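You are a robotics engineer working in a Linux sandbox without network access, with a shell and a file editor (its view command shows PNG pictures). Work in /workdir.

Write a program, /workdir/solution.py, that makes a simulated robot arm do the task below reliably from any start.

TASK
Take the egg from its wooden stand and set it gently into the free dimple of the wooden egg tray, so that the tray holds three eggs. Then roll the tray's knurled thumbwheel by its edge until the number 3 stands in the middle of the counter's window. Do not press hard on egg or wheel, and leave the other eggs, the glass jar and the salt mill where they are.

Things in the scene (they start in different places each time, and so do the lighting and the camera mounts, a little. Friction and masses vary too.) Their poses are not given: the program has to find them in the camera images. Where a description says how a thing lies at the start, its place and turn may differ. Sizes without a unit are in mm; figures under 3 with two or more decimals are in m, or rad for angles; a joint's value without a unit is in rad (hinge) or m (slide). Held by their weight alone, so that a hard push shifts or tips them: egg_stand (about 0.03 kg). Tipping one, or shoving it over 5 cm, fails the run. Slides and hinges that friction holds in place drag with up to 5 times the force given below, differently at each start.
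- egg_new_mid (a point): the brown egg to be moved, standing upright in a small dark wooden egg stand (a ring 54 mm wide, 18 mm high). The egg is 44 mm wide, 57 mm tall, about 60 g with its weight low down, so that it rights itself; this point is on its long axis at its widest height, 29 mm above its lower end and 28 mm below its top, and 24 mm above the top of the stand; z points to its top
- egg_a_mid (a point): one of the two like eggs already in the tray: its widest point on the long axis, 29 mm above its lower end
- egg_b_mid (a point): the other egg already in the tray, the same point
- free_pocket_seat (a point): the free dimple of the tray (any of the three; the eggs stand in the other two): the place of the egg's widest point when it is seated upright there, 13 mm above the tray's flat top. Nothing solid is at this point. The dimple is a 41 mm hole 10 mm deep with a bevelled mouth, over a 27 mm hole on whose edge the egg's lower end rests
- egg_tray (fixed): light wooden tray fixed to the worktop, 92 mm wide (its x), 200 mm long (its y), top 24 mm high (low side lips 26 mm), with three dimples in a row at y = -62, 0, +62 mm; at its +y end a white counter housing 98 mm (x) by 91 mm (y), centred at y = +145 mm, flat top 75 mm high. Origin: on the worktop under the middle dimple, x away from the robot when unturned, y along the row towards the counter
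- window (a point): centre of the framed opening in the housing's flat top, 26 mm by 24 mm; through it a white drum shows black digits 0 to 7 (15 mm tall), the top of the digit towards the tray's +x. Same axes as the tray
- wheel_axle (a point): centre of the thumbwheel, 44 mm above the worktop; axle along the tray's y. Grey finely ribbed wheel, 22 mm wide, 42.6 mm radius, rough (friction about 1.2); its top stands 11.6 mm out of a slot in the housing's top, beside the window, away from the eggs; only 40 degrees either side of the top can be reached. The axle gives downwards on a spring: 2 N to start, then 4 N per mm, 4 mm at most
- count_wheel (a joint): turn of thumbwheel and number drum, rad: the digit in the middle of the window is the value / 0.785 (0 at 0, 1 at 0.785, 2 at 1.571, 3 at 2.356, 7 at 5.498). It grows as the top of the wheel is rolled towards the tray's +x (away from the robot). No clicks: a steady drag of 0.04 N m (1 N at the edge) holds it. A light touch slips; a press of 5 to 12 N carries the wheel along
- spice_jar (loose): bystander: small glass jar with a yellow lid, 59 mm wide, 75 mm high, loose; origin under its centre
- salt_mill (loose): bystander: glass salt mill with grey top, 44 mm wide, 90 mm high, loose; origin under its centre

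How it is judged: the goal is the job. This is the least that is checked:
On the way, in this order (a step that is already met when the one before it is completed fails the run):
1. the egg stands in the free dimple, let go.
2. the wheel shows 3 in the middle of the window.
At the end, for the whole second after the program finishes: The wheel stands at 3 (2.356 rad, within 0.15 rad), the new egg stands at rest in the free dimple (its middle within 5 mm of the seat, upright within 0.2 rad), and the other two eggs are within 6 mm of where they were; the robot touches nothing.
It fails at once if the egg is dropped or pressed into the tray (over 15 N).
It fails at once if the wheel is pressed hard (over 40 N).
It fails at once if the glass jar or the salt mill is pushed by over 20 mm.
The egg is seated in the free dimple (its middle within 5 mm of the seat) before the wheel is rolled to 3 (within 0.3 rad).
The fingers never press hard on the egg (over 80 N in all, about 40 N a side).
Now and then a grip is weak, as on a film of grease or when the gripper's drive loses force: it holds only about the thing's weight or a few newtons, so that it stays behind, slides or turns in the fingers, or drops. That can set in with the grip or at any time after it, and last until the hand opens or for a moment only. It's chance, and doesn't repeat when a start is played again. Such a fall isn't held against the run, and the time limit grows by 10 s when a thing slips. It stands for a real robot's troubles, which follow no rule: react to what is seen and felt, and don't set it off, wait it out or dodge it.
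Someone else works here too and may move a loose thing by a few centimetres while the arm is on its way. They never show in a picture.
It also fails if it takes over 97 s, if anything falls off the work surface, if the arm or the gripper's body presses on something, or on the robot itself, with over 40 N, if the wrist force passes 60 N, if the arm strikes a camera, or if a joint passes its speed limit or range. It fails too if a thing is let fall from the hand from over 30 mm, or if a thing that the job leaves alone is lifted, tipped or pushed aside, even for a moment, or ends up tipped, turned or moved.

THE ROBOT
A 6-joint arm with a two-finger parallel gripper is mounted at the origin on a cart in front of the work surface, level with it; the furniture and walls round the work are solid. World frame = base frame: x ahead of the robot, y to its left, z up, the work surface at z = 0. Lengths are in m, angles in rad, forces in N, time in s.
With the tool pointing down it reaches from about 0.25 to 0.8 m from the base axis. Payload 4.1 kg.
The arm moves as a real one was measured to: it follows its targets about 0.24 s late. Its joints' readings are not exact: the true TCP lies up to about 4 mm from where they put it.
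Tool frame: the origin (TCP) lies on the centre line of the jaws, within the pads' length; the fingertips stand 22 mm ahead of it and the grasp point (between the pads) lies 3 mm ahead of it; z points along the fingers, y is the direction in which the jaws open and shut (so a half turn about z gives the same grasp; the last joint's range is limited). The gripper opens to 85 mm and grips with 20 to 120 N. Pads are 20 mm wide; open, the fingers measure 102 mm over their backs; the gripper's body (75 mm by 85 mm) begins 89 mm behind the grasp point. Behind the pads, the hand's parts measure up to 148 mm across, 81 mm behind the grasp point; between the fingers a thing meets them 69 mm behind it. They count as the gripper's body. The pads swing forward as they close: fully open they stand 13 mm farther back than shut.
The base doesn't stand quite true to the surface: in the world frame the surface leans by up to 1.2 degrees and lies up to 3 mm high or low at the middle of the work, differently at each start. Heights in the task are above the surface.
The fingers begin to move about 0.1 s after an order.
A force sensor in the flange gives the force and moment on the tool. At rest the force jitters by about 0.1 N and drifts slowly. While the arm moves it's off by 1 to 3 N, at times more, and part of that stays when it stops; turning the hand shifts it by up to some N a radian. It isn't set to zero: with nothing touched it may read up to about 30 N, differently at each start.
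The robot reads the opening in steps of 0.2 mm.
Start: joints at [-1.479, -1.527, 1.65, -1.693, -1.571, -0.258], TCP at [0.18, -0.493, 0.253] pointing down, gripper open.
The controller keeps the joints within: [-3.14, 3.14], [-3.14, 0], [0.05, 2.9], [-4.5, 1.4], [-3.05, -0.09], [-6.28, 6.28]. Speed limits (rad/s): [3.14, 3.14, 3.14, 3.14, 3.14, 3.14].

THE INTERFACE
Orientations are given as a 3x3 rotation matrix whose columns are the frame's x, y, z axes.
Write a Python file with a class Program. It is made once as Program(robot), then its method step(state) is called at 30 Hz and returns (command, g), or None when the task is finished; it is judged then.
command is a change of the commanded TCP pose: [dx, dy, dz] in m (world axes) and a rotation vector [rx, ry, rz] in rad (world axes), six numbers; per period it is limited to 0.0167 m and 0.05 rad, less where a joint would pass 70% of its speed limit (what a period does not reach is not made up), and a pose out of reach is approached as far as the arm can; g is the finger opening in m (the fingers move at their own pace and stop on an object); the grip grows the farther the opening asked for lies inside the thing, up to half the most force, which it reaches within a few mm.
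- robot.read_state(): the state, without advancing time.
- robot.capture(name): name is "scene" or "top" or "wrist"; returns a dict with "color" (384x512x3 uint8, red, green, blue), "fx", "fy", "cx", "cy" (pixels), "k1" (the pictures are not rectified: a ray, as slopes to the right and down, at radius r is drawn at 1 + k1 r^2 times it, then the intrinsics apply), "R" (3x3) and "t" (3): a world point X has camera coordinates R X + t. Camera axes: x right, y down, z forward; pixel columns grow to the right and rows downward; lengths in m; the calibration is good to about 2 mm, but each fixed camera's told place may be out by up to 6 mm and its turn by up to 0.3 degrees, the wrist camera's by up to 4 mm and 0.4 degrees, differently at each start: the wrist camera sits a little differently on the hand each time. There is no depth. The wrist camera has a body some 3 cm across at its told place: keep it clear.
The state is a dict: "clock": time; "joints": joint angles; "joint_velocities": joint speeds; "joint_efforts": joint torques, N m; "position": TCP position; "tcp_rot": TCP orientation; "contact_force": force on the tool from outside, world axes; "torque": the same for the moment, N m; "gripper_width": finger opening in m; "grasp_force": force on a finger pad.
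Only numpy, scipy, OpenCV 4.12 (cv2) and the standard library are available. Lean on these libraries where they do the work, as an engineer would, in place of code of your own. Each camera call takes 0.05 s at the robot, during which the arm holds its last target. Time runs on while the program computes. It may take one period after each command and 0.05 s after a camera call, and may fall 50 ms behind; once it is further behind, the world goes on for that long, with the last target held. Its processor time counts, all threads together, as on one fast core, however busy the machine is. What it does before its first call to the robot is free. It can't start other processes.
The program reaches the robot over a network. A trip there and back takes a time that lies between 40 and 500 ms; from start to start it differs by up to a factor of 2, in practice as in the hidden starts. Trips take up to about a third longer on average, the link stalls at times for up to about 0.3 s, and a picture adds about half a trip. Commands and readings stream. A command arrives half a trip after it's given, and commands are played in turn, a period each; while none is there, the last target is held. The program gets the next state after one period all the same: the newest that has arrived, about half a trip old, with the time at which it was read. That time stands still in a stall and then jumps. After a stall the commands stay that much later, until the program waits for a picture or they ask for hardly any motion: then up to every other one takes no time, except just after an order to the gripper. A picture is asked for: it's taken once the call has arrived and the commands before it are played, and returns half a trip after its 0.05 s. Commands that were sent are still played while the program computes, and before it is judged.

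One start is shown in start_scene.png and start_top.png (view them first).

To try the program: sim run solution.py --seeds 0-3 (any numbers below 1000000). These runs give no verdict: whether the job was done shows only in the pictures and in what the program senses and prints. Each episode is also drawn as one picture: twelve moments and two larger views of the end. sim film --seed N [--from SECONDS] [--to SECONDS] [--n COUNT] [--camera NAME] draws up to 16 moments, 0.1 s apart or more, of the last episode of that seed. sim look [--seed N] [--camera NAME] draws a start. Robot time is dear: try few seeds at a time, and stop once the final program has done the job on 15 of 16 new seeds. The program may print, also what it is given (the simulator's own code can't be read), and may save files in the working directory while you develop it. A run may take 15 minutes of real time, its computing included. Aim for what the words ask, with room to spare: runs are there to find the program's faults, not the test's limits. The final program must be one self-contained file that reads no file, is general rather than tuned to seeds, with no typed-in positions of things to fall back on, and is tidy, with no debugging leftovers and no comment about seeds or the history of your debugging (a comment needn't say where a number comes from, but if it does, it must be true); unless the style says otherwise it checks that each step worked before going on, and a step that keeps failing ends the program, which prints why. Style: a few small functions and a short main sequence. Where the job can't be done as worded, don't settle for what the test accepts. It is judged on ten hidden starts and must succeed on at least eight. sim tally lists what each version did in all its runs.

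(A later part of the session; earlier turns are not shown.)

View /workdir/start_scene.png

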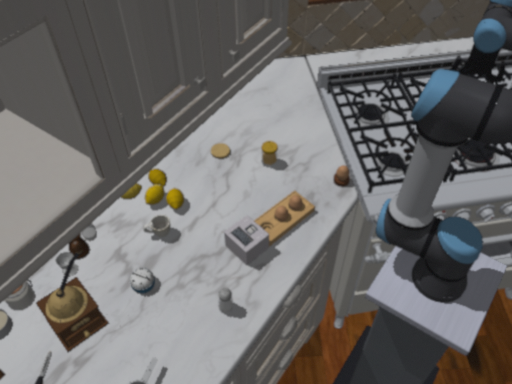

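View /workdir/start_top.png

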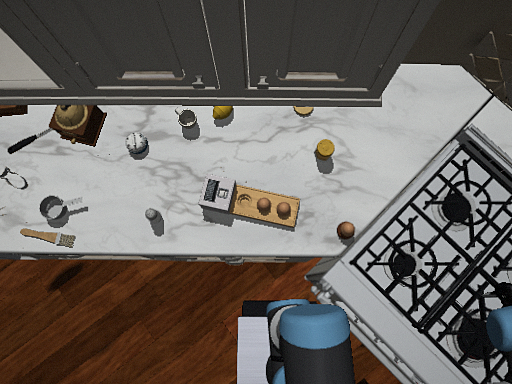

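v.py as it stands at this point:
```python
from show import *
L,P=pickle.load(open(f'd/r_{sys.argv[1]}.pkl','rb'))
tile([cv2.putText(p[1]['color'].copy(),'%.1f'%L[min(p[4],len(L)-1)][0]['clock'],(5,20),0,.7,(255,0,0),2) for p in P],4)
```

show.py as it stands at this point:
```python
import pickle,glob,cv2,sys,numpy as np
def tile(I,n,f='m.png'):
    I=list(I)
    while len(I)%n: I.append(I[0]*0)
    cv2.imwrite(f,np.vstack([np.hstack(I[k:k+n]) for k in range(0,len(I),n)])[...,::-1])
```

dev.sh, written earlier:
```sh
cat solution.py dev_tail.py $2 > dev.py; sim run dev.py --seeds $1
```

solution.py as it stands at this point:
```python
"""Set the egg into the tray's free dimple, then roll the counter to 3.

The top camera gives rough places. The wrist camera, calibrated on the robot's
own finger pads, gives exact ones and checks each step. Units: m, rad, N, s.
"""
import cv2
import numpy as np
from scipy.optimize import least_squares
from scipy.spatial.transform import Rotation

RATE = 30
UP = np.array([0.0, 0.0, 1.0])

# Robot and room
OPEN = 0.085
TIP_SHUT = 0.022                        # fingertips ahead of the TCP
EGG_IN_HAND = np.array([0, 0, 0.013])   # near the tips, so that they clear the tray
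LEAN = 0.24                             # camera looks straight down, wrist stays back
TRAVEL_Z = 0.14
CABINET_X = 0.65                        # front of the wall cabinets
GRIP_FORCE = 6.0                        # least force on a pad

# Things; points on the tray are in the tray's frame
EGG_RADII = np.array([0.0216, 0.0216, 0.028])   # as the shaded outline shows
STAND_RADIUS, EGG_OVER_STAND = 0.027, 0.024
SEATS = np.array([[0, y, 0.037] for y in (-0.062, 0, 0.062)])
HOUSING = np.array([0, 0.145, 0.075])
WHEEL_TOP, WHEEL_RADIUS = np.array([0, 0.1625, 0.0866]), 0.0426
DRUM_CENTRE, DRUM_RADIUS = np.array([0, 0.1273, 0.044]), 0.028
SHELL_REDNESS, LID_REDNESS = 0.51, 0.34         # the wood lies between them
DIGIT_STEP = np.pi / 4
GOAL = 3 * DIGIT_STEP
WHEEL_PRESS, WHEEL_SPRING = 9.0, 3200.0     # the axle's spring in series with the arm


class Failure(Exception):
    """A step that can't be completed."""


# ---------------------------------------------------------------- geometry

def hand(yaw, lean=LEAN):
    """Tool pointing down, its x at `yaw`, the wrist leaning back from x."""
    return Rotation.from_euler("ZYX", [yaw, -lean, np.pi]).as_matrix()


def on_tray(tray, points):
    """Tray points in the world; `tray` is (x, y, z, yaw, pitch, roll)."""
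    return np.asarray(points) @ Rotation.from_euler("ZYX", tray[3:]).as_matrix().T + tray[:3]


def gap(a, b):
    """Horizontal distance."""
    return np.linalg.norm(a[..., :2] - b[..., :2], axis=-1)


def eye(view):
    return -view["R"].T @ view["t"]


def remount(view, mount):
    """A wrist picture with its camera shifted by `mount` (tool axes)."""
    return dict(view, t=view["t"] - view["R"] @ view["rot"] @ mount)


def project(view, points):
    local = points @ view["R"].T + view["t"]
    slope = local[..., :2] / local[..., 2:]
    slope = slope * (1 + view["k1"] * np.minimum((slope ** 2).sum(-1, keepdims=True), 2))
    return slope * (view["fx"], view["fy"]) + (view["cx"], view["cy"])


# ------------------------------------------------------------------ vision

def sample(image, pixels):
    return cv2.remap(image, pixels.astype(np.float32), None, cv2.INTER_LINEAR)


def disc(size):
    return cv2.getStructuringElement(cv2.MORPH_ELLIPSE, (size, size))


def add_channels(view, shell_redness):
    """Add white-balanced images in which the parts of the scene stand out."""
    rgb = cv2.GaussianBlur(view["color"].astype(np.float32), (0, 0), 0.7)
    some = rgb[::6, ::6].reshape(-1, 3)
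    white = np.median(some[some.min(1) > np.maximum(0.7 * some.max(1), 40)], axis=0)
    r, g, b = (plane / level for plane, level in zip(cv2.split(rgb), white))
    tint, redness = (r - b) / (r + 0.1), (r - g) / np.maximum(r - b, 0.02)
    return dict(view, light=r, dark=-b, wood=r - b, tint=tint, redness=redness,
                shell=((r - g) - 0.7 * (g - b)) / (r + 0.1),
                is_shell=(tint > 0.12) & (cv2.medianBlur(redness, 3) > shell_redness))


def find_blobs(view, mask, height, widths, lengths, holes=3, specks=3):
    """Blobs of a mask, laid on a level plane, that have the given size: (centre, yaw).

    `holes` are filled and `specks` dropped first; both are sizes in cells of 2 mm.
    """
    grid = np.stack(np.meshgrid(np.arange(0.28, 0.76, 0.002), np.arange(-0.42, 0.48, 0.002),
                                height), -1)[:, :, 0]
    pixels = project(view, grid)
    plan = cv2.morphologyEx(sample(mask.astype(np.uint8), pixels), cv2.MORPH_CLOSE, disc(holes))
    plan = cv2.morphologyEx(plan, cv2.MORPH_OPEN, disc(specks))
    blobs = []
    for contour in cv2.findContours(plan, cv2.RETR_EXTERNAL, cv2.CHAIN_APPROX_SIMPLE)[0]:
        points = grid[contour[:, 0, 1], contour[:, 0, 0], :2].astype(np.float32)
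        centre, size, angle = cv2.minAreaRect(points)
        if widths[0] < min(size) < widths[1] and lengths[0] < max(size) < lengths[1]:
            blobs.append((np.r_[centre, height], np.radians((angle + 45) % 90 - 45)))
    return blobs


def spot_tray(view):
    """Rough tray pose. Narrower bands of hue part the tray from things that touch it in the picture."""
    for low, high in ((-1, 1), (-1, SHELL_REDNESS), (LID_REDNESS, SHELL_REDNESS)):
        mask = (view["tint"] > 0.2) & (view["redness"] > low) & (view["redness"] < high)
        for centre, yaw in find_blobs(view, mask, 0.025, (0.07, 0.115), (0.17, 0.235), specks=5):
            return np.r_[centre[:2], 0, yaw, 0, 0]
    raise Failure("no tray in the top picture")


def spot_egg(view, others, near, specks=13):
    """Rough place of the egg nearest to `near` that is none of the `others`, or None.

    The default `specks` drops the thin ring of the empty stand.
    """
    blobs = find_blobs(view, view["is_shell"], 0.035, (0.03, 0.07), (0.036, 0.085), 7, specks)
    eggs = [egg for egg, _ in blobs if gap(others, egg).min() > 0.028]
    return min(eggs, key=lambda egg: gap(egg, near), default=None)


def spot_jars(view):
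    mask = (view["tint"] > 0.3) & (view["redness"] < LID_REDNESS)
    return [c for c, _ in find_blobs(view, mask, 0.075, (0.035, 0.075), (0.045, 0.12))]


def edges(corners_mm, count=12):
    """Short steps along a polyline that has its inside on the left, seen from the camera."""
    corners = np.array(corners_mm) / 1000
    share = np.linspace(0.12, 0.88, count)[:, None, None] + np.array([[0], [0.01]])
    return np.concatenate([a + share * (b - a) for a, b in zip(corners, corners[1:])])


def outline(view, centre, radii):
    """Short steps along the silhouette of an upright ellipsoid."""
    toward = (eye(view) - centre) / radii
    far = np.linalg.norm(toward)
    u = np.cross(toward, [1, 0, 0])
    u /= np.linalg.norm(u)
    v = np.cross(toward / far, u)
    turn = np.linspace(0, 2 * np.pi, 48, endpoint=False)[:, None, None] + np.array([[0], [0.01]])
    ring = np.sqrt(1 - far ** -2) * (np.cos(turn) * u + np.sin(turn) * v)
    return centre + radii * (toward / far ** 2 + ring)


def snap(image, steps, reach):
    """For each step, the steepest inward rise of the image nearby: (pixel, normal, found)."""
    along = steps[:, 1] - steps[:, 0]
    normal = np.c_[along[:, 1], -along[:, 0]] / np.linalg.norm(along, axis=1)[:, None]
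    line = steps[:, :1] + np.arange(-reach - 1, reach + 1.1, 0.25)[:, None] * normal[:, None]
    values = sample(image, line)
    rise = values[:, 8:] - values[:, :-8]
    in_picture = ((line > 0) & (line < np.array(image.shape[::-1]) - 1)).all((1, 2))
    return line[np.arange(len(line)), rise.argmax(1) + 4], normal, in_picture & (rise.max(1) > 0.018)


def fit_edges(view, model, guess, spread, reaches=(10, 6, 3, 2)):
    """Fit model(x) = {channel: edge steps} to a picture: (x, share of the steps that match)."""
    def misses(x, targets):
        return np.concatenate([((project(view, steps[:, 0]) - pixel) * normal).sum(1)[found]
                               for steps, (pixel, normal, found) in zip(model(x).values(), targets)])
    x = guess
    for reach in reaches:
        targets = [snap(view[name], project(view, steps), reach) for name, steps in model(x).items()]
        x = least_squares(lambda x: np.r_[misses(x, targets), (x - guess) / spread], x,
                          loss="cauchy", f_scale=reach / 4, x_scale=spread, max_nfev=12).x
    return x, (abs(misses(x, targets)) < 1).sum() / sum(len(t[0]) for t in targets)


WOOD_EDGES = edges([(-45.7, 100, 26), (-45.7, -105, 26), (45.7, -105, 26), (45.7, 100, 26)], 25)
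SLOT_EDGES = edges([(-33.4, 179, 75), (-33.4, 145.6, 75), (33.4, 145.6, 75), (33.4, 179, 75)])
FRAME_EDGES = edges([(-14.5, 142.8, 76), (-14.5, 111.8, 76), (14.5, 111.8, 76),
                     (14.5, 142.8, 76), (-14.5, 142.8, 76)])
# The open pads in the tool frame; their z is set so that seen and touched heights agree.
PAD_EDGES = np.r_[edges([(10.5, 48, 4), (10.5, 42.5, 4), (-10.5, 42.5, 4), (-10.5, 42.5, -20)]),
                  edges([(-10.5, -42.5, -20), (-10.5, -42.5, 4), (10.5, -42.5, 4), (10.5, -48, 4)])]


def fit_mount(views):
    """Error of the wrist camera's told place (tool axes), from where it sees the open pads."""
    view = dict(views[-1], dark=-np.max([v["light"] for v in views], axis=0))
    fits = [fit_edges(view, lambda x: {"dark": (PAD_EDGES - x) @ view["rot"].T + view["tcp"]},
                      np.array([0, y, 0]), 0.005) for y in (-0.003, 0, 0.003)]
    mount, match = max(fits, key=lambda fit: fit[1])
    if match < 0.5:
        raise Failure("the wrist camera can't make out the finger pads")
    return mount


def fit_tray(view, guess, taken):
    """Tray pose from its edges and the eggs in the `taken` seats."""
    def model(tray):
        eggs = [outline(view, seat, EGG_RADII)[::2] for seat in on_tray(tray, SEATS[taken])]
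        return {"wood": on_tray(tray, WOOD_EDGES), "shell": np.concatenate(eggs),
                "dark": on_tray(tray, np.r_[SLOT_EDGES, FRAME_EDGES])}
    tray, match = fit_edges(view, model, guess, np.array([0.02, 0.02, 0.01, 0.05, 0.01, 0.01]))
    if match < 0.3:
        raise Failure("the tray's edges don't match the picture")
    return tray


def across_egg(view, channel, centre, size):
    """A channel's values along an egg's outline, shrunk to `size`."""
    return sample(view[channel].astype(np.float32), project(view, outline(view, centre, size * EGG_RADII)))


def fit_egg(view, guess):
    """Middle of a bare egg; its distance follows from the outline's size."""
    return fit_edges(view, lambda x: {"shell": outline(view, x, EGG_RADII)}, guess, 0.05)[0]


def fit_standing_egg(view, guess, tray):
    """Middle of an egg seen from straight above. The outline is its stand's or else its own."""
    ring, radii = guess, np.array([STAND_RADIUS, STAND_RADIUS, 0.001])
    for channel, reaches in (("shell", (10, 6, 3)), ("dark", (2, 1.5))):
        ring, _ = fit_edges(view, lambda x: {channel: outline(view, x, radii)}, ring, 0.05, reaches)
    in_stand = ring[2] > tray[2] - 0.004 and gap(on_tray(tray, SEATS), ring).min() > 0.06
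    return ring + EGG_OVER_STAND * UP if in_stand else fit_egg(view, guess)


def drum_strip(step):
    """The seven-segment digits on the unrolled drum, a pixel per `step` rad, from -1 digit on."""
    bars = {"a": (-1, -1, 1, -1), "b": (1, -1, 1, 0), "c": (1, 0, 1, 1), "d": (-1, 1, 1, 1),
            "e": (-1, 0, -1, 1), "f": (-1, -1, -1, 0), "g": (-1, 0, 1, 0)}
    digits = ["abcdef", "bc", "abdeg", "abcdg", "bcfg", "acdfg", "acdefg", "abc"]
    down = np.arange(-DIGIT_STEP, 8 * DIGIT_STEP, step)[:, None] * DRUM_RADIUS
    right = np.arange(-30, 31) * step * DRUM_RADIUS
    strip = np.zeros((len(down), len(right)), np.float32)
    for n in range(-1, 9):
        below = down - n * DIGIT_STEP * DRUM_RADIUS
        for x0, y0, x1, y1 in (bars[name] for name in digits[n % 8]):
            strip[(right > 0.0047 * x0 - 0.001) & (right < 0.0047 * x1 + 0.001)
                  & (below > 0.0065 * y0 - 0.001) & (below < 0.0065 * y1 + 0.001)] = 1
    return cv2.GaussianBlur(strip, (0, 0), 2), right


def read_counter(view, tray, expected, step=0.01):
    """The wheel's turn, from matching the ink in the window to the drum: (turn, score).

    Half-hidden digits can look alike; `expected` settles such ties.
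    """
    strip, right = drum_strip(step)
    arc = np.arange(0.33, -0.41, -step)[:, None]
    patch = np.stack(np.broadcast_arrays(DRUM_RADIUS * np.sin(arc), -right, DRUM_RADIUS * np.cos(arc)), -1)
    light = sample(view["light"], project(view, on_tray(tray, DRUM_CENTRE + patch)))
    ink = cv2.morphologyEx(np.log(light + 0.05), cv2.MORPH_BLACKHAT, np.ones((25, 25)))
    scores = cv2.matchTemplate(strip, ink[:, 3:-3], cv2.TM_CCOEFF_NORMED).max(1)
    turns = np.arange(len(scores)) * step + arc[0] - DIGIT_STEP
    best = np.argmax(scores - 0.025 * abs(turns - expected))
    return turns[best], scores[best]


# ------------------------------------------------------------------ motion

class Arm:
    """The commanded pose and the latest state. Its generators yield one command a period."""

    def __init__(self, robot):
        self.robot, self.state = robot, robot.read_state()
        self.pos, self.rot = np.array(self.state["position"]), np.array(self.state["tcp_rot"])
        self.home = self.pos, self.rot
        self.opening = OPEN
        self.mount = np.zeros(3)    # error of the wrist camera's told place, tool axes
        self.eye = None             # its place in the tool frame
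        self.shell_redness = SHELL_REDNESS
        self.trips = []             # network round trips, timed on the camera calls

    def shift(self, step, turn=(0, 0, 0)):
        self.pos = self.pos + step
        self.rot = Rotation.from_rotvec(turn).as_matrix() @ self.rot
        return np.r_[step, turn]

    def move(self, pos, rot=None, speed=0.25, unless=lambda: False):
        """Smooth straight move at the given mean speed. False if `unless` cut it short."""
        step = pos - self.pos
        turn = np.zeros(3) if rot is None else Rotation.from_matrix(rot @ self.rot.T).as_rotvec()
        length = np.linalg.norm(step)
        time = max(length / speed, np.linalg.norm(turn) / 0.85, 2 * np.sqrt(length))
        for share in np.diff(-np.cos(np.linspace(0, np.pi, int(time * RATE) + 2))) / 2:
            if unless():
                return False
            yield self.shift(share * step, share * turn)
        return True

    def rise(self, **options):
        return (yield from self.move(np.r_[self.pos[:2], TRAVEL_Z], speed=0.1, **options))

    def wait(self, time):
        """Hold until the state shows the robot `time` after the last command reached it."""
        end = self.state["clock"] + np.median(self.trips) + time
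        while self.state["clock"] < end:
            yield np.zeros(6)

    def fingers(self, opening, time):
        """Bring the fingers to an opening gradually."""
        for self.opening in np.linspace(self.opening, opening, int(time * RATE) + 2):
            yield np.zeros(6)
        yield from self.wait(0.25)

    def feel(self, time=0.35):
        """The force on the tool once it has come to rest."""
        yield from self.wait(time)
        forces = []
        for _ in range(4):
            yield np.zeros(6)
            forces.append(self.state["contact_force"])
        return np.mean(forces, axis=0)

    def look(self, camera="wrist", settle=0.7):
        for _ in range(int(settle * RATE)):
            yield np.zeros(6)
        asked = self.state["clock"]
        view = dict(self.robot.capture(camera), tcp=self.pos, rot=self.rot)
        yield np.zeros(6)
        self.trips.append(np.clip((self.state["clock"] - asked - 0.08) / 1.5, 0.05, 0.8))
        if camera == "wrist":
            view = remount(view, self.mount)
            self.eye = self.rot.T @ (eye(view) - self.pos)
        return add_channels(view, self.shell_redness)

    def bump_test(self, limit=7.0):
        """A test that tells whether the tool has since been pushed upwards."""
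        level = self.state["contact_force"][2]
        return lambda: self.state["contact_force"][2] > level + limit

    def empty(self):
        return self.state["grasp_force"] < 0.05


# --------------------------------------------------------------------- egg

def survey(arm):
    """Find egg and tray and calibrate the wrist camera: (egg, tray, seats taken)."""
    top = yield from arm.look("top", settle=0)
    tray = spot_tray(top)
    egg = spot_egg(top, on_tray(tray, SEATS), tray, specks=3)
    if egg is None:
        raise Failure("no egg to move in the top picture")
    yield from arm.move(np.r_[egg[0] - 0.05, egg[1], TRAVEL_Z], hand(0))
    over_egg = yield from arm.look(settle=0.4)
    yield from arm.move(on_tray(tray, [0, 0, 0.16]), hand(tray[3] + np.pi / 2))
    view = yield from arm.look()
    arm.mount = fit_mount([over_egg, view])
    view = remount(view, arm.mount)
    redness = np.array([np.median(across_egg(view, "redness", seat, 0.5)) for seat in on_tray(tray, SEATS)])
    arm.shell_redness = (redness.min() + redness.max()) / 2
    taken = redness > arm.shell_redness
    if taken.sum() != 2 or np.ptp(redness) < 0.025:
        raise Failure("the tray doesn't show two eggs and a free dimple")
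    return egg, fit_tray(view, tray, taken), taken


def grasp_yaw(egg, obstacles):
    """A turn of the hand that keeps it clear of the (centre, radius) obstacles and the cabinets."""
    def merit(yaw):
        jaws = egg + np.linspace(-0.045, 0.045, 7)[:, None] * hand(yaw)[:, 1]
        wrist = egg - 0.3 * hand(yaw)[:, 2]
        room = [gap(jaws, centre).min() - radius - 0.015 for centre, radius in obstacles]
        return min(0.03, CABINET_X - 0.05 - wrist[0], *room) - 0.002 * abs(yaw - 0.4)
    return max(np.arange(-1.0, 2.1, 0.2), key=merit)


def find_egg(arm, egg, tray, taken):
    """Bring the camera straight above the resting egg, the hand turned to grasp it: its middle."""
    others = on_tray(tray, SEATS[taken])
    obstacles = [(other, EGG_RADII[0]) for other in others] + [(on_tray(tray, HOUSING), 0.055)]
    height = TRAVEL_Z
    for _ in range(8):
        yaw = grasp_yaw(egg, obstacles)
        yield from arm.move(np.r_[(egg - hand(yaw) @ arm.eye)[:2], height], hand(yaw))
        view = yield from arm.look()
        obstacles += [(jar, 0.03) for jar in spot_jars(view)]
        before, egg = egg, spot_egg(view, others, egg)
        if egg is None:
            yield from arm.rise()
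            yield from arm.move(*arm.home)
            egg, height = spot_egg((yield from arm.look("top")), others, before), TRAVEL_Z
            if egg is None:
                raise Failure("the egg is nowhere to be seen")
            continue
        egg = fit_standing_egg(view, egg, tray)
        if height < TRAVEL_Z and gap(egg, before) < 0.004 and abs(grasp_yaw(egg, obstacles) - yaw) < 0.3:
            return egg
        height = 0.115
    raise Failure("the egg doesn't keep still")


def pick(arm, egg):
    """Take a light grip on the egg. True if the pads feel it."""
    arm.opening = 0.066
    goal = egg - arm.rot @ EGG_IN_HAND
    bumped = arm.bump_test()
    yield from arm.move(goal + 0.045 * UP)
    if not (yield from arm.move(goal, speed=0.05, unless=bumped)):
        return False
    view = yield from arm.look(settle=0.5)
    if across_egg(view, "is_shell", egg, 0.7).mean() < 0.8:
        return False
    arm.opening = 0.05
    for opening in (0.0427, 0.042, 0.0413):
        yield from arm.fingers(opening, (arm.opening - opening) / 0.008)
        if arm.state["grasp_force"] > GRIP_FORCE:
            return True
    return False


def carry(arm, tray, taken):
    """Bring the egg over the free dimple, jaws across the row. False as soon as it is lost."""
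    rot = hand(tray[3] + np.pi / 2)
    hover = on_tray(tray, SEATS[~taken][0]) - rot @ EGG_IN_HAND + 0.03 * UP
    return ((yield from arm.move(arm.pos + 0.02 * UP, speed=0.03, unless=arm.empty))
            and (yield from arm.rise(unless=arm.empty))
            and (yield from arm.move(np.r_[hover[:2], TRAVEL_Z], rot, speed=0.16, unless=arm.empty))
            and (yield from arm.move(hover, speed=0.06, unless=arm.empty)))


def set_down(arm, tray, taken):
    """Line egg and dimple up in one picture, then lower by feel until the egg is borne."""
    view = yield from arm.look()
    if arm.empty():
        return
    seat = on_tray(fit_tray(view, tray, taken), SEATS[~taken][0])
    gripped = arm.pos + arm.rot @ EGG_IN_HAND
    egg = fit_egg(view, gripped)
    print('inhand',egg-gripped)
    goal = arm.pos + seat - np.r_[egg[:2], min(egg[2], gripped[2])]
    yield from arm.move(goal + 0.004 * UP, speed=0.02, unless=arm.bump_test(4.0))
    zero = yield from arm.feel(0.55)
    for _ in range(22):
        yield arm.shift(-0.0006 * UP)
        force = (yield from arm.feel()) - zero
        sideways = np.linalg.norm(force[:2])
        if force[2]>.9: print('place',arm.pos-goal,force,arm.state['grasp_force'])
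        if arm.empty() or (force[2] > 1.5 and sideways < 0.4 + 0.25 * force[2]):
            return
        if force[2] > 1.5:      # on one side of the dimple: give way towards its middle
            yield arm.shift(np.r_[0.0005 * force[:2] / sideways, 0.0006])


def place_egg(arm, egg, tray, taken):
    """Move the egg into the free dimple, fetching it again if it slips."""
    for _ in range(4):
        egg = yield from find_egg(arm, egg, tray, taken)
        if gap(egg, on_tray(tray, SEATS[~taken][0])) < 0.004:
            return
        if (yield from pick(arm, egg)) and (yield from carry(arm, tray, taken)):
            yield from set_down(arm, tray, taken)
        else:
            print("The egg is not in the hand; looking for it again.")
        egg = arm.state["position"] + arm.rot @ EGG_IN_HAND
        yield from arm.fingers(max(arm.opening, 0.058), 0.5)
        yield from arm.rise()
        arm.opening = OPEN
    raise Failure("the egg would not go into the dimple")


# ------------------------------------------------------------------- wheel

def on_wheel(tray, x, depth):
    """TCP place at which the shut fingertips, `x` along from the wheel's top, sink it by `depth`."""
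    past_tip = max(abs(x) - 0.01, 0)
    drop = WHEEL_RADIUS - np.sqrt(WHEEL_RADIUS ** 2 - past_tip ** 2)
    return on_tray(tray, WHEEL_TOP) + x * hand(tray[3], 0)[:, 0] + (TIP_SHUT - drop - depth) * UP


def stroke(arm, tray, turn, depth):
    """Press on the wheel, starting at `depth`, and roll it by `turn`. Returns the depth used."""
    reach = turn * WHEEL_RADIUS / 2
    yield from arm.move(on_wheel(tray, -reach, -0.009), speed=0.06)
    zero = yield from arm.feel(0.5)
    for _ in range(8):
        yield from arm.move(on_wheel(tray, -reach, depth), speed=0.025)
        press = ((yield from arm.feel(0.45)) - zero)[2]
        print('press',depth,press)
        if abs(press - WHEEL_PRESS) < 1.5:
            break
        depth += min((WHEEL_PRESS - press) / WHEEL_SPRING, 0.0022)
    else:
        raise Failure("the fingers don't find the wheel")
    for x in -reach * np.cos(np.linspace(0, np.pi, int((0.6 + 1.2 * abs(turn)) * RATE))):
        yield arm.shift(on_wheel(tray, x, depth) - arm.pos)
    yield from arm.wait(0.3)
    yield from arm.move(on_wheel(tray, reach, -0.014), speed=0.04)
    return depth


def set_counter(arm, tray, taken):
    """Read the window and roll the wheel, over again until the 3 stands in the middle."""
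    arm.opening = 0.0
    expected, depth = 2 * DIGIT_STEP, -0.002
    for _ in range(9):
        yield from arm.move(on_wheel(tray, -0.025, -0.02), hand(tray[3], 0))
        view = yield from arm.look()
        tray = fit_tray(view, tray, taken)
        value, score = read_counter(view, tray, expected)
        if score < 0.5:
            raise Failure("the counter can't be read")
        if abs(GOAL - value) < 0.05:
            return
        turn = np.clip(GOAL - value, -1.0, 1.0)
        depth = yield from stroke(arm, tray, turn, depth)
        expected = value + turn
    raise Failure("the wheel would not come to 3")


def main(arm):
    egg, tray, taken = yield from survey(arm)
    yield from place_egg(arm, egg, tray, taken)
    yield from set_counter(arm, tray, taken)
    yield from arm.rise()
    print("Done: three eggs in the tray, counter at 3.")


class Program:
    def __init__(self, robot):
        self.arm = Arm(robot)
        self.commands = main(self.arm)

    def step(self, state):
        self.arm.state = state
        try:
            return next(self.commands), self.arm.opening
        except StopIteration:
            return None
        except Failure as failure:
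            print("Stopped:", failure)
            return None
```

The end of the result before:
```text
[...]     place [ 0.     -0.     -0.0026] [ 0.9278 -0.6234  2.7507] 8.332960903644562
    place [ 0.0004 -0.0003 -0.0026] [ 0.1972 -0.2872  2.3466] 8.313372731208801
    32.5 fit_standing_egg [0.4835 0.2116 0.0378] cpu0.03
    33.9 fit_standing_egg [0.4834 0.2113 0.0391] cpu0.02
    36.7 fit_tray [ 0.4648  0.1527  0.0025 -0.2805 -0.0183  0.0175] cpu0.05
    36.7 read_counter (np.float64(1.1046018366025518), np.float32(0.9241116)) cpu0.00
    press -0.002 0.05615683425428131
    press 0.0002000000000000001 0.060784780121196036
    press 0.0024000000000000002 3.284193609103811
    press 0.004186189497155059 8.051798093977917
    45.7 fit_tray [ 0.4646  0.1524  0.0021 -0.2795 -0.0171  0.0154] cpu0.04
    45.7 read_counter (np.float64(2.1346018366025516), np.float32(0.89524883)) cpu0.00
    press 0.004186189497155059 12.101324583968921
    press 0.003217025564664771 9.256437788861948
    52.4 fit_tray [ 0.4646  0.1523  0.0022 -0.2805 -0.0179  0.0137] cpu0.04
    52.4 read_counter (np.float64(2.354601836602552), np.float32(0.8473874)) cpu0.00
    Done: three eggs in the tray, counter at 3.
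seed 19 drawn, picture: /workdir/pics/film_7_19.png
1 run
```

```bash
cd /workdir; python3 v.py 975669
```

View /workdir/m.png

View /workdir/pics/film_7_19.png

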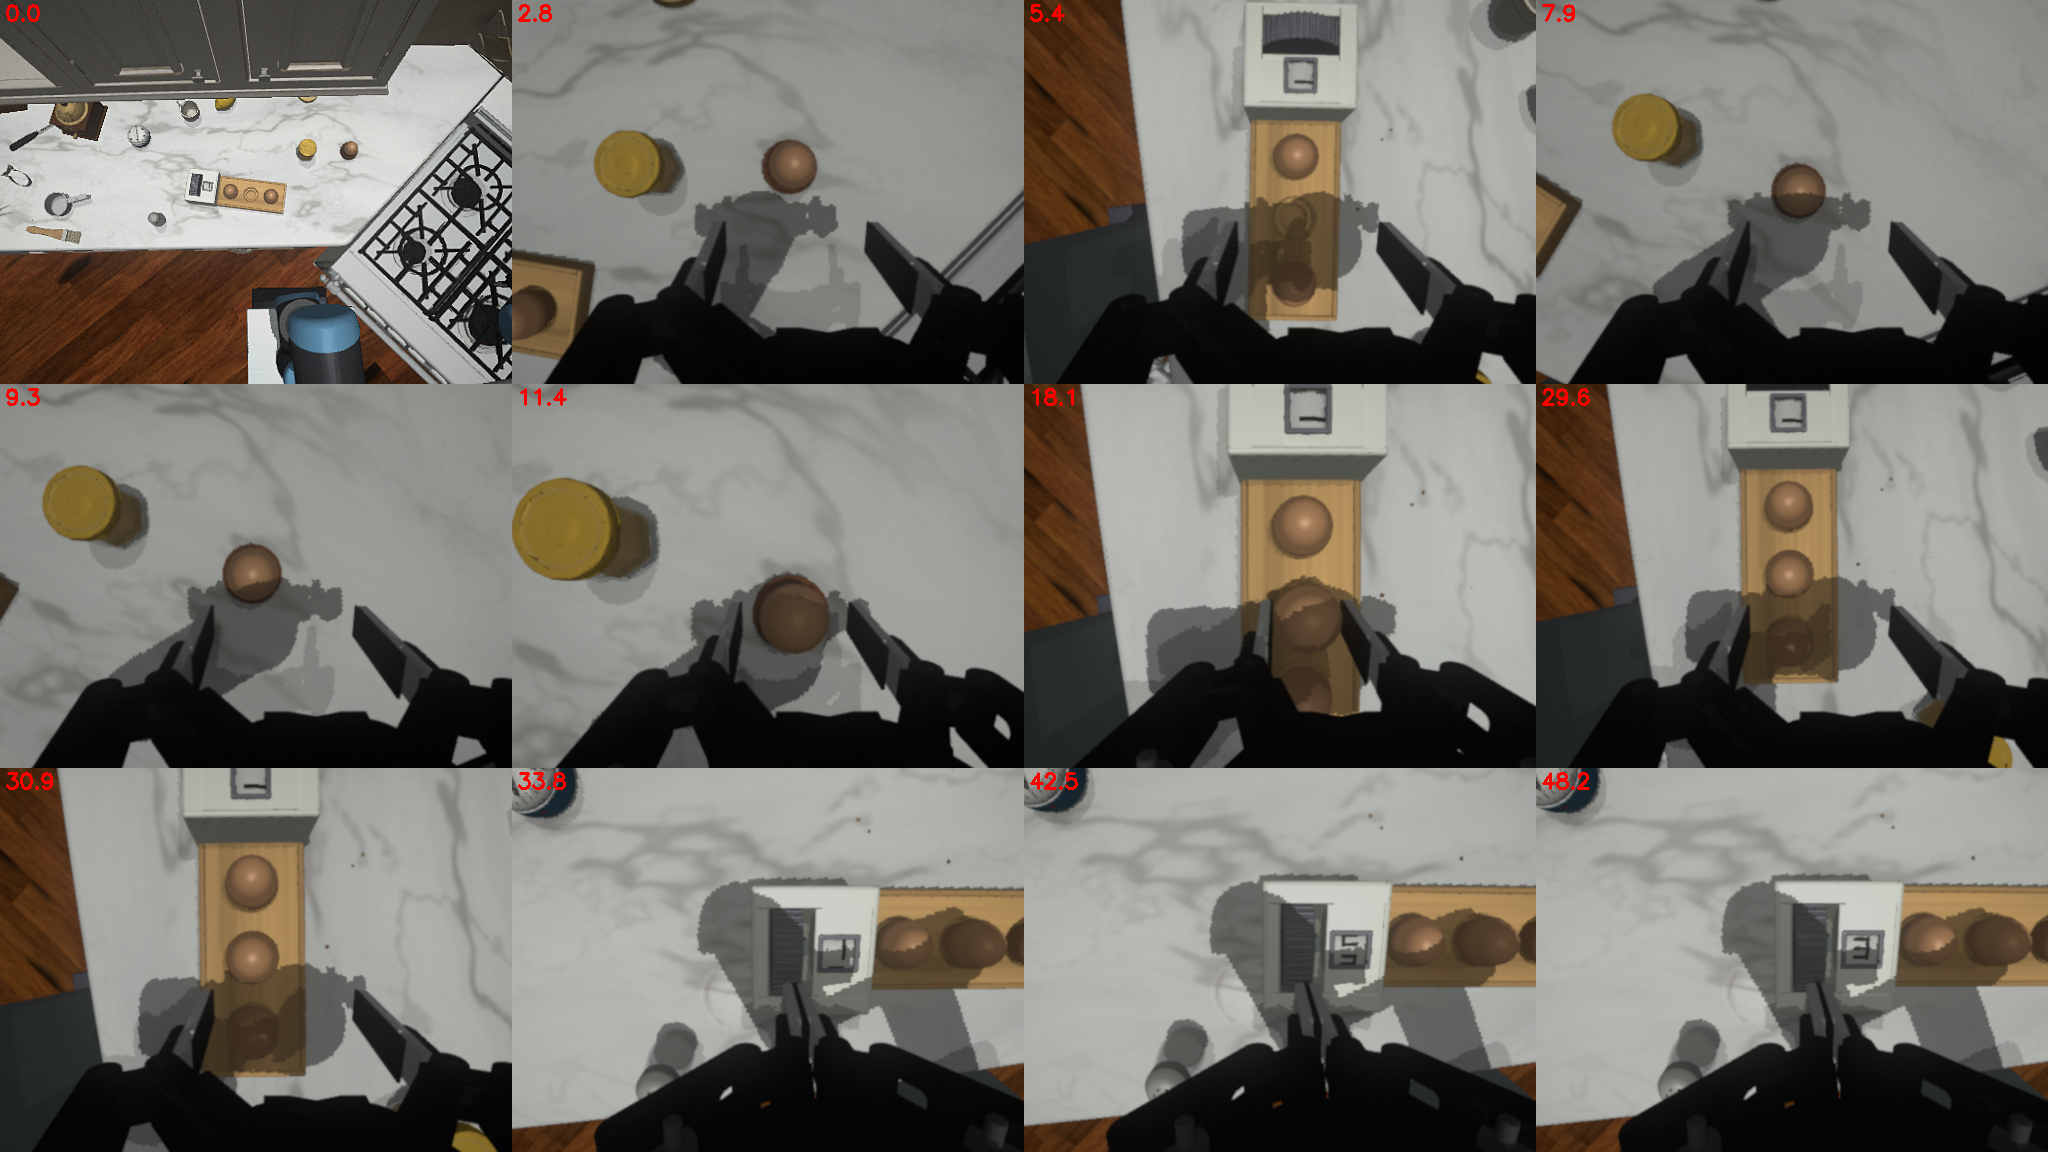

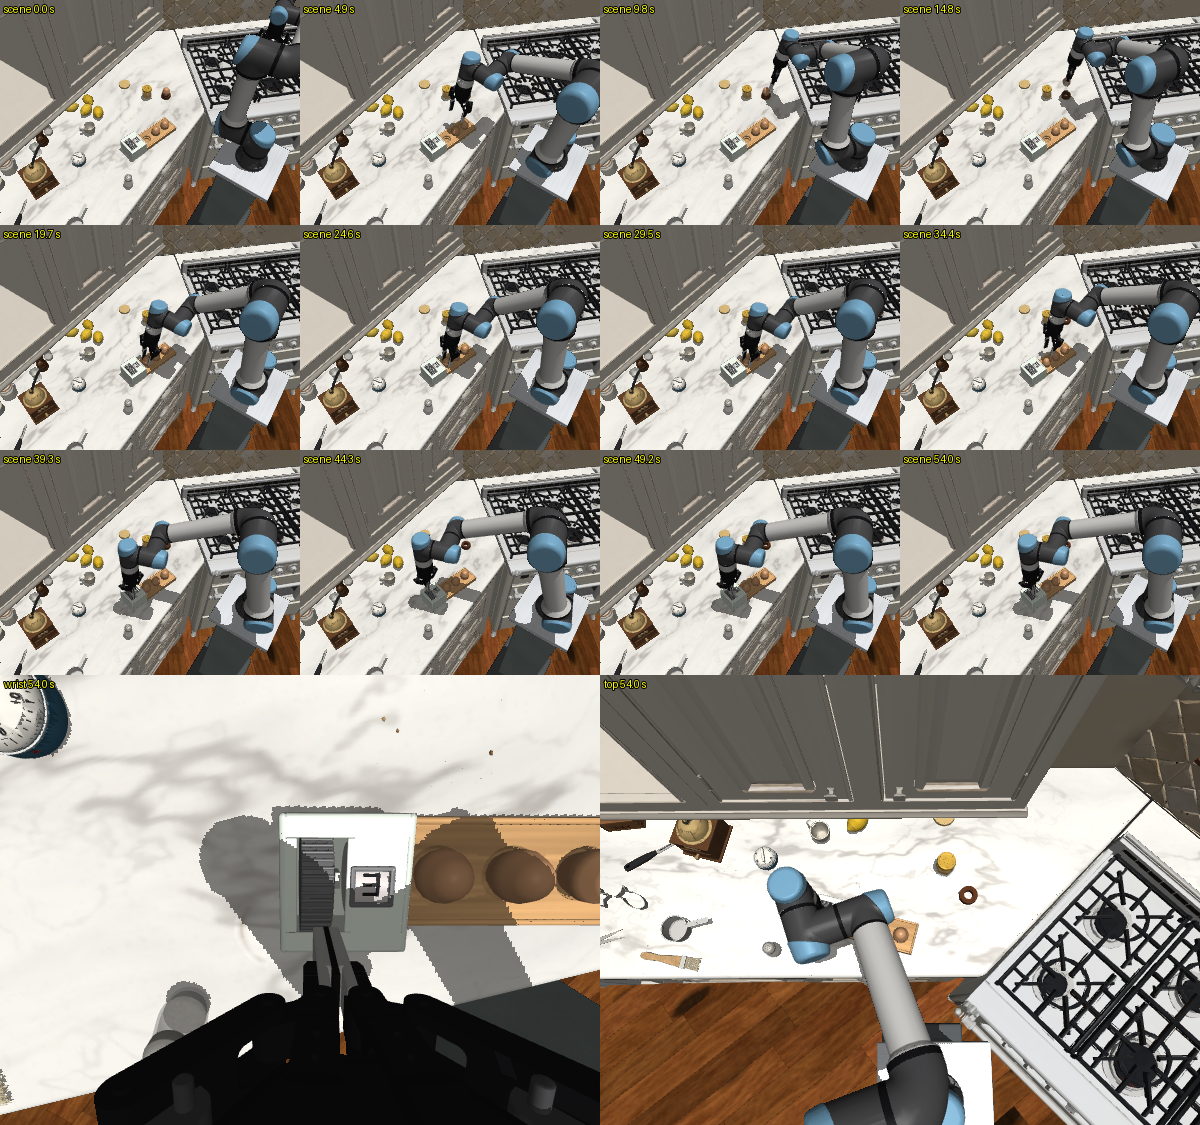

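```bash
cd /workdir; python3 - <<'E'
s=open('solution.py').read()
def rep(a,b):
    global s
    assert a in s,a
    s=s.replace(a,b)
a=s.index('PAD_EDGES =');b=s.index('def fit_mount')
s=s[:a]+s[a:b].replace(', 4)',', 5)')+s[b:]
rep('''    for _ in range(9):
        yield from arm.move(on_wheel(tray, -0.025, -0.02), hand(tray[3], 0))
        view = yield from arm.look()
        tray = fit_tray(view, tray, taken)
''','''    lookout = on_wheel(tray, -0.025, -0.02)
    yield from arm.move(lookout, hand(tray[3], 0))
    view = yield from arm.look()
    tray = fit_tray(view, tray, taken)
    for _ in range(8):
''')
rep('''        expected = value + turn
''','''        expected = value + turn
        yield from arm.move(lookout)
        view = yield from arm.look()
''')
rep('''        if height < TRAVEL_Z and gap(egg, before) < 0.004 and abs(grasp_yaw(egg, obstacles) - yaw) < 0.3:
''','''        lined_up = gap(egg, before) < 0.004 and abs(grasp_yaw(egg, obstacles) - yaw) < 0.3
        if seated(egg, tray, taken) or (lined_up and height < TRAVEL_Z):
''')
rep('if gap(egg, on_tray(tray, SEATS[~taken][0])) < 0.004:','if seated(egg, tray, taken):')
rep('def find_egg(','''def seated(egg, tray, taken):
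    return gap(egg, on_tray(tray, SEATS[~taken][0])) < 0.004


def find_egg(''')
open('solution.py','w').write(s)
E
sh dev.sh 20-25
```

```text
seed 20: ran (47.21 s, 0.07 s of it while the program computed)
  peaks (forces smoothed over 0.04 s; joint_speed as a share of its limit): {'wrist_N': 11.03, 'joint_speed': 0.6}
  printed:
    d/r_438961.pkl
    5.5 fit_mount [ 0.0014 -0.0003 -0.0002] cpu0.02
    5.5 fit_tray [ 0.4593  0.0955  0.0022  0.0021 -0.0111 -0.0187] cpu0.06
    8.0 fit_standing_egg [ 0.419  -0.1188  0.0444] cpu0.02
    9.3 fit_standing_egg [ 0.419  -0.1187  0.0447] cpu0.02
    17.4 fit_tray [ 0.4601  0.0956  0.0022  0.0036 -0.0117 -0.0177] cpu0.04
    inhand [ 0.0002 -0.0005  0.0007]
    place [-0.      0.     -0.0008] [-0.8114 -0.6331  1.654 ] 8.34291324019432
    place [-0.0004 -0.0003 -0.0014] [-0.8741 -0.6246  4.455 ] 8.476532399654388
    29.5 fit_standing_egg [0.4599 0.0335 0.0409] cpu0.03
    32.3 fit_tray [ 0.457   0.0956  0.0007  0.0054 -0.0163 -0.0132] cpu0.05
    32.3 read_counter (np.float64(0.9446018366025519), np.float32(0.91426975)) cpu0.00
    press -0.002 -0.09637931420141688
    press 0.0002000000000000001 4.040904193280339
    press 0.0017497174395998943 8.15674617177771
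    40.0 read_counter (np.float64(1.9846018366025517), np.float32(0.9065441)) cpu0.00
    press 0.0017497174395998943 9.668142991196
    45.5 read_counter (np.float64(2.354601836602552), np.float32(0.79708666)) cpu0.00
    Done: three eggs in the tray, counter at 3.
seed 21: ran (51.0 s, 0.07 s of it while the program computed)
  peaks (forces smoothed over 0.04 s; joint_speed as a share of its limit): {'wrist_N': 10.78, 'joint_speed': 0.59}
  printed:
    d/r_838414.pkl
    5.5 fit_mount [-0.0003 -0.0005 -0.0004] cpu0.03
    5.5 fit_tray [ 0.4902  0.1139  0.0039 -0.2604  0.0064 -0.0042] cpu0.06
    7.8 fit_standing_egg [ 0.5189 -0.1549  0.0453] cpu0.02
    9.2 fit_standing_egg [ 0.5189 -0.1547  0.0465] cpu0.02
    17.5 fit_tray [ 0.4906  0.113   0.0043 -0.2608  0.0083 -0.0148] cpu0.04
    inhand [ 0.0003 -0.0002 -0.0015]
    place [ 0.      0.     -0.0026] [-0.9163 -0.6525  1.4425] 8.43450129032135
    place [ 0.      0.     -0.0032] [-2.3396 -1.176   5.3317] 8.67880403995514
    place [-0.0004 -0.0002 -0.0032] [-0.0881 -0.8089  3.6836] 8.569378852844238
    32.4 fit_standing_egg [0.4755 0.0533 0.0389] cpu0.03
    35.2 fit_tray [ 0.4867  0.1137  0.0035 -0.2595  0.0063 -0.0088] cpu0.06
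    35.2 read_counter (np.float64(0.8346018366025518), np.float32(0.9545259)) cpu0.00
    press -0.002 -0.01315615785124516
    press 0.0002000000000000001 3.2808522842413232
    press 0.0019872336611745866 8.154311358992626
    43.4 read_counter (np.float64(1.844601836602552), np.float32(0.9228705)) cpu0.00
    press 0.0019872336611745866 8.23383992027978
    49.3 read_counter (np.float64(2.344601836602552), np.float32(0.90881854)) cpu0.00
    Done: three eggs in the tray, counter at 3.
seed 22: ran (53.26 s, 0.1 s of it while the program computed)
  peaks (forces smoothed over 0.04 s; joint_speed as a share of its limit): {'wrist_N': 8.74, 'joint_speed': 0.46}
  printed:
    d/r_617779.pkl
    6.0 fit_mount [ 0.0024 -0.0006 -0.0028] cpu0.02
    6.0 fit_tray [0.5811 0.1204 0.0002 0.3018 0.0016 0.003 ] cpu0.04
    8.8 fit_standing_egg [ 0.4952 -0.1388  0.0413] cpu0.02
    10.1 fit_standing_egg [ 0.495  -0.1387  0.0428] cpu0.02
    18.8 fit_tray [ 0.5808  0.1203  0.0012  0.3006 -0.0036  0.0012] cpu0.06
    inhand [ 0.0008 -0.0004 -0.0018]
    place [-0.     -0.     -0.0032] [-0.0387 -1.0073  2.1667] 8.420840352773666
    place [-0.     -0.0005 -0.0032] [ 0.4946 -0.4158  1.7366] 8.393392860889435
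    35.9 fit_standing_egg [0.5803 0.12   0.0365] cpu0.03
    38.4 fit_tray [ 0.5801  0.1188  0.0002  0.3068 -0.0011 -0.0065] cpu0.05
    38.4 read_counter (np.float64(1.154601836602552), np.float32(0.9615471)) cpu0.00
    press -0.002 0.39760626175754865
    press 0.0002000000000000001 4.36318882748213
    press 0.0016490034914118344 8.18132446188318
    46.3 read_counter (np.float64(2.1946018366025517), np.float32(0.9429149)) cpu0.00
    press 0.0016490034914118344 8.047672408924853
    51.6 read_counter (np.float64(2.3646018366025516), np.float32(0.89473385)) cpu0.00
    Done: three eggs in the tray, counter at 3.
seed 23: ran (54.8 s, 0.07 s of it while the program computed)
  peaks (forces smoothed over 0.04 s; joint_speed as a share of its limit): {'wrist_N': 12.2, 'joint_speed': 0.51}
  printed:
    d/r_892779.pkl
    5.8 fit_mount [ 0.001  -0.0008  0.0015] cpu0.03
    5.8 fit_tray [ 0.4063  0.2277  0.0021  0.0119 -0.0102 -0.0059] cpu0.06
    8.8 fit_standing_egg [ 0.5649 -0.2098  0.0481] cpu0.02
    10.2 fit_standing_egg [ 0.5648 -0.2097  0.0484] cpu0.02
    20.5 fit_tray [ 0.4045  0.2265  0.0049  0.009  -0.0108 -0.0278] cpu0.05
    inhand [0.0001 0.0003 0.003 ]
    place [ 0.     -0.     -0.0026] [-0.3041  1.2374  2.451 ] 8.448763489723206
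    place [-0.0001  0.0005 -0.0026] [0.0048 0.7094 1.9257] 8.435671627521515
    34.7 fit_standing_egg [0.4043 0.2902 0.0393] cpu0.03
    37.6 fit_tray [ 0.4014  0.229   0.0026  0.0116 -0.0089 -0.004 ] cpu0.05
    37.6 read_counter (np.float64(1.164601836602552), np.float32(0.8820405)) cpu0.00
    press -0.002 -0.018768594880291534
    press 0.0002000000000000001 -0.03364257369034335
    press 0.0024000000000000002 3.5778222044166172
    press 0.004094430561119807 8.399958020386014
    46.5 read_counter (np.float64(2.1746018366025517), np.float32(0.8750807)) cpu0.00
    press 0.004094430561119807 10.567022325118241
    press 0.0036047360845203567 9.278758687832262
    53.1 read_counter (np.float64(2.354601836602552), np.float32(0.8400801)) cpu0.00
    Done: three eggs in the tray, counter at 3.
seed 24: ran (54.24 s, 0.07 s of it while the program computed)
  peaks (forces smoothed over 0.04 s; joint_speed as a share of its limit): {'wrist_N': 1.4, 'joint_speed': 0.23}
  printed:
    d/r_136690.pkl
    5.3 fit_mount [-0.0021  0.0029 -0.0028] cpu0.02
    5.3 fit_tray [ 0.5332  0.1357  0.0034 -0.1665 -0.002   0.0299] cpu0.06
    Stopped: the egg doesn't keep still
seed 25: ran (50.23 s, 0.06 s of it while the program computed)
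  peaks (forces smoothed over 0.04 s; joint_speed as a share of its limit): {'wrist_N': 10.39, 'joint_speed': 0.61}
  printed:
    d/r_196601.pkl
    5.4 fit_mount [ 0.0025  0.0024 -0.0014] cpu0.02
    5.4 fit_tray [ 0.4524  0.0406  0.0037 -0.0909  0.0099 -0.0026] cpu0.05
    7.8 fit_standing_egg [ 0.5365 -0.2486  0.0442] cpu0.02
    9.2 fit_standing_egg [ 0.5363 -0.2485  0.0446] cpu0.02
    17.6 fit_tray [ 0.4531  0.0402  0.0043 -0.0881  0.0112 -0.0068] cpu0.04
    inhand [ 0.0004 -0.0005 -0.0008]
    place [ 0.      0.     -0.0026] [ 0.0341 -0.6323  1.266 ] 8.448663800954819
    place [ 0.      0.     -0.0032] [-1.0794 -1.114   4.4452] 8.649961799383163
    place [-0.0003 -0.0004 -0.0032] [ 0.3612 -0.3928  3.1264] 8.574724048376083
    32.2 fit_standing_egg [ 0.4481 -0.0216  0.0417] cpu0.03
    35.0 fit_tray [ 0.4508  0.0411  0.003  -0.0908 -0.004  -0.001 ] cpu0.05
    35.0 read_counter (np.float64(1.0546018366025518), np.float32(0.8217824)) cpu0.00
    press -0.002 0.11783720796393782
    press 0.0002000000000000001 1.8805109751501263
    press 0.0024000000000000002 7.82221657773276
    42.9 read_counter (np.float64(2.094601836602552), np.float32(0.8659301)) cpu0.00
    press 0.0024000000000000002 8.777217744053155
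    48.5 read_counter (np.float64(2.3646018366025516), np.float32(0.7588945)) cpu0.00
    Done: three eggs in the tray, counter at 3.
seed 20 drawn, picture: /workdir/pics/film_13_20.png
seed 21 drawn, picture: /workdir/pics/film_13_21.png
seed 22 drawn, picture: /workdir/pics/film_13_22.png
seed 23 drawn, picture: /workdir/pics/film_13_23.png
seed 24 drawn, picture: /workdir/pics/film_13_24.png
seed 25 drawn, picture: /workdir/pics/film_13_25.png
6 run
```

```bash
cd /workdir; cat > a7.py <<'E'
from show import *
from solution import *
L,P=pickle.load(open('d/r_136690.pkl','rb'));I=[]
for p in P[:4]:
    v=add_channels(dict(p[1]),.51)
    I+=[v['color'],cv2.applyColorMap(np.clip(((v['redness']*(v['tint']>.12))-.25)*600,0,255).astype(np.uint8),cv2.COLORMAP_JET)[...,::-1]]
tile(I,4)
print(P[2][1]['color'][130:300:10,275])
E
python3 a7.py
```

View /workdir/m.png

```text
[[148 121  77]
 [107  79  55]
 [151 125  89]
 [152 131  94]
 [127  94  66]
 [ 77  60  39]
 [151 147  93]
 [ 98  79  49]
 [ 92  73  46]
 [ 91  73  46]
 [ 65  51  32]
 [ 67  54  33]
 [151 126  80]
 [ 91  74  46]
 [ 76  56  39]
 [108  80  56]
 [143 110  80]]
```

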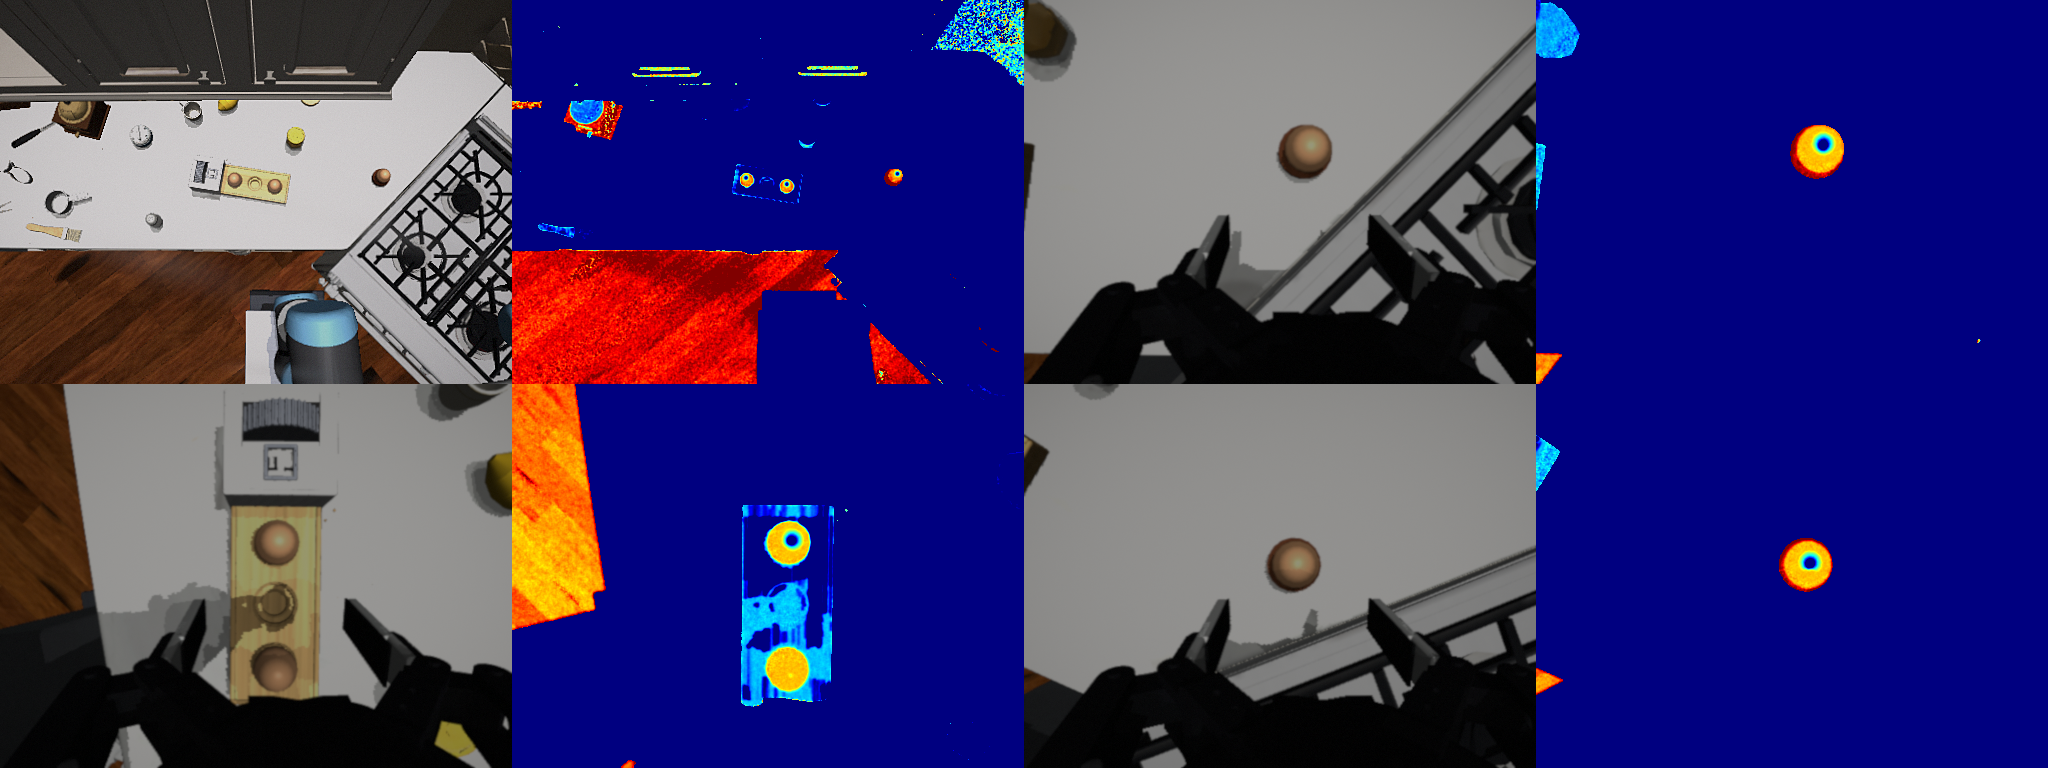

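```bash
cd /workdir; python3 - <<'E'
s=open('solution.py').read()
def rep(a,b):
    global s
    assert a in s,a
    s=s.replace(a,b)
rep('''    return dict(view, light=r, dark=-b, wood=r - b, tint=tint, redness=redness,
                shell=((r - g) - 0.7 * (g - b)) / (r + 0.1),
                is_shell=(tint > 0.12) & (cv2.medianBlur(redness, 3) > shell_redness))''','''    tinted = tint > 0.12
    is_shell = tinted & (cv2.medianBlur(redness, 3) > shell_redness)
    is_shell = tinted & binary_fill_holes(is_shell)     # an overexposed highlight turns yellow
    return dict(view, light=r, dark=-b, wood=r - b, tint=tint, redness=redness, is_shell=is_shell,
                shell=((r - g) - 0.7 * (g - b)) / (r + 0.1))''')
rep('from scipy.opt','from scipy.ndimage import binary_fill_holes\nfrom scipy.opt')
rep('"redness", seat, 0.5)','"redness", seat, 0.65)')
rep('egg, 0.7).mean()','egg, 0.75).mean()')
rep('[0, 0, 0.16]','[0, -0.008, 0.17]')
rep('goal + 0.004 * UP','goal + 0.0025 * UP')
rep('DIGIT_STEP, -0.002','DIGIT_STEP, -0.0005')
rep("the egg doesn't keep still","the egg's place can't be pinned down")
open('solution.py','w').write(s)
E
cat > t_table.py <<'E'
_c=carry;_n=[0]
def carry(arm,tray,taken):
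    _n[0]+=1
    if _n[0]>1: return (yield from _c(arm,tray,taken))
    p=arm.pos.copy()
    yield from arm.move(p+.03*UP); yield from arm.move(p+[-.045,.04,.03]); yield from arm.move(p+[-.045,.04,.003]); yield from arm.wait(.2)
    arm.opening=.05; yield from arm.wait(.2); return False
E
cat > t_tray.py <<'E'
_c=carry;_n=[0]
def carry(arm,tray,taken):
    _n[0]+=1
    ok=yield from _c(arm,tray,taken)
    if _n[0]>1: return ok
    yield from arm.move(arm.pos+arm.rot[:,1]*.03-.008*UP); yield from arm.wait(.5)
    arm.opening=.05; yield from arm.wait(.2); return False
E
sh dev.sh 24 t_table.py; sh dev.sh 8 t_tray.py
```

```text
seed 24: ran (6.78 s)
  peaks (forces smoothed over 0.04 s; joint_speed as a share of its limit): {'wrist_N': 0.77, 'joint_speed': 0.21}
  printed:
    d/r_746657.pkl
    5.3 fit_mount [-0.0021  0.003  -0.0028] cpu0.03
    Stopped: the tray doesn't show two eggs and a free dimple
seed 24 drawn, picture: /workdir/pics/film_14_24.png
1 run
seed 8: ran (63.92 s, 0.2 s of it while the program computed)
  peaks (forces smoothed over 0.04 s; joint_speed as a share of its limit): {'wrist_N': 11.1, 'joint_speed': 0.58}
  printed:
    d/r_741648.pkl
    6.0 fit_mount [ 0.002   0.001  -0.0005] cpu0.02
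    6.0 fit_tray [0.4629 0.1594 0.0016 0.1547 0.0017 0.0013] cpu0.04
    8.7 fit_standing_egg [ 0.5528 -0.1106  0.0413] cpu0.01
    10.0 fit_standing_egg [ 0.5526 -0.1103  0.0414] cpu0.01
    The egg is not in the hand; looking for it again.
    24.5 fit_standing_egg [0.5014 0.1029 0.0541] cpu0.03
    25.8 fit_standing_egg [0.5013 0.1028 0.0531] cpu0.03
    35.5 fit_tray [ 0.4639  0.1593  0.0012  0.1559 -0.0104  0.0059] cpu0.05
    inhand [-0.0012  0.0026  0.0122]
    place [-0.      0.      0.0013] [-0.3676  1.4661  2.032 ] 8.505784571170807
    place [-0.0001  0.0005  0.0013] [-0.0248  0.2444  0.9761] 8.473879247903824
    place [-0.0001  0.0005  0.0007] [-0.3276  1.0559  2.6443] 8.569386899471283
    place [-0.0003  0.001   0.0007] [0.1688 0.1933 1.8128] 8.533524423837662
    44.4 fit_standing_egg [0.4741 0.0986 0.0391] cpu0.03
    47.3 fit_tray [0.4587 0.16   0.0013 0.1582 0.0058 0.0143] cpu0.06
    47.3 read_counter (np.float64(0.6746018366025519), np.float32(0.9445662)) cpu0.01
    press -0.0005 0.045291803777543826
    press 0.0017000000000000001 1.7324593906948733
    press 0.0039000000000000003 7.695841329715884
    55.3 read_counter (np.float64(1.704601836602552), np.float32(0.9624911)) cpu0.00
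    press 0.0039000000000000003 7.392783553037043
    press 0.004402255139675924 9.568494687250169
    62.2 read_counter (np.float64(2.354601836602552), np.float32(0.9253947)) cpu0.00
    Done: three eggs in the tray, counter at 3.
seed 8 drawn, picture: /workdir/pics/film_15_8.png
1 run
```

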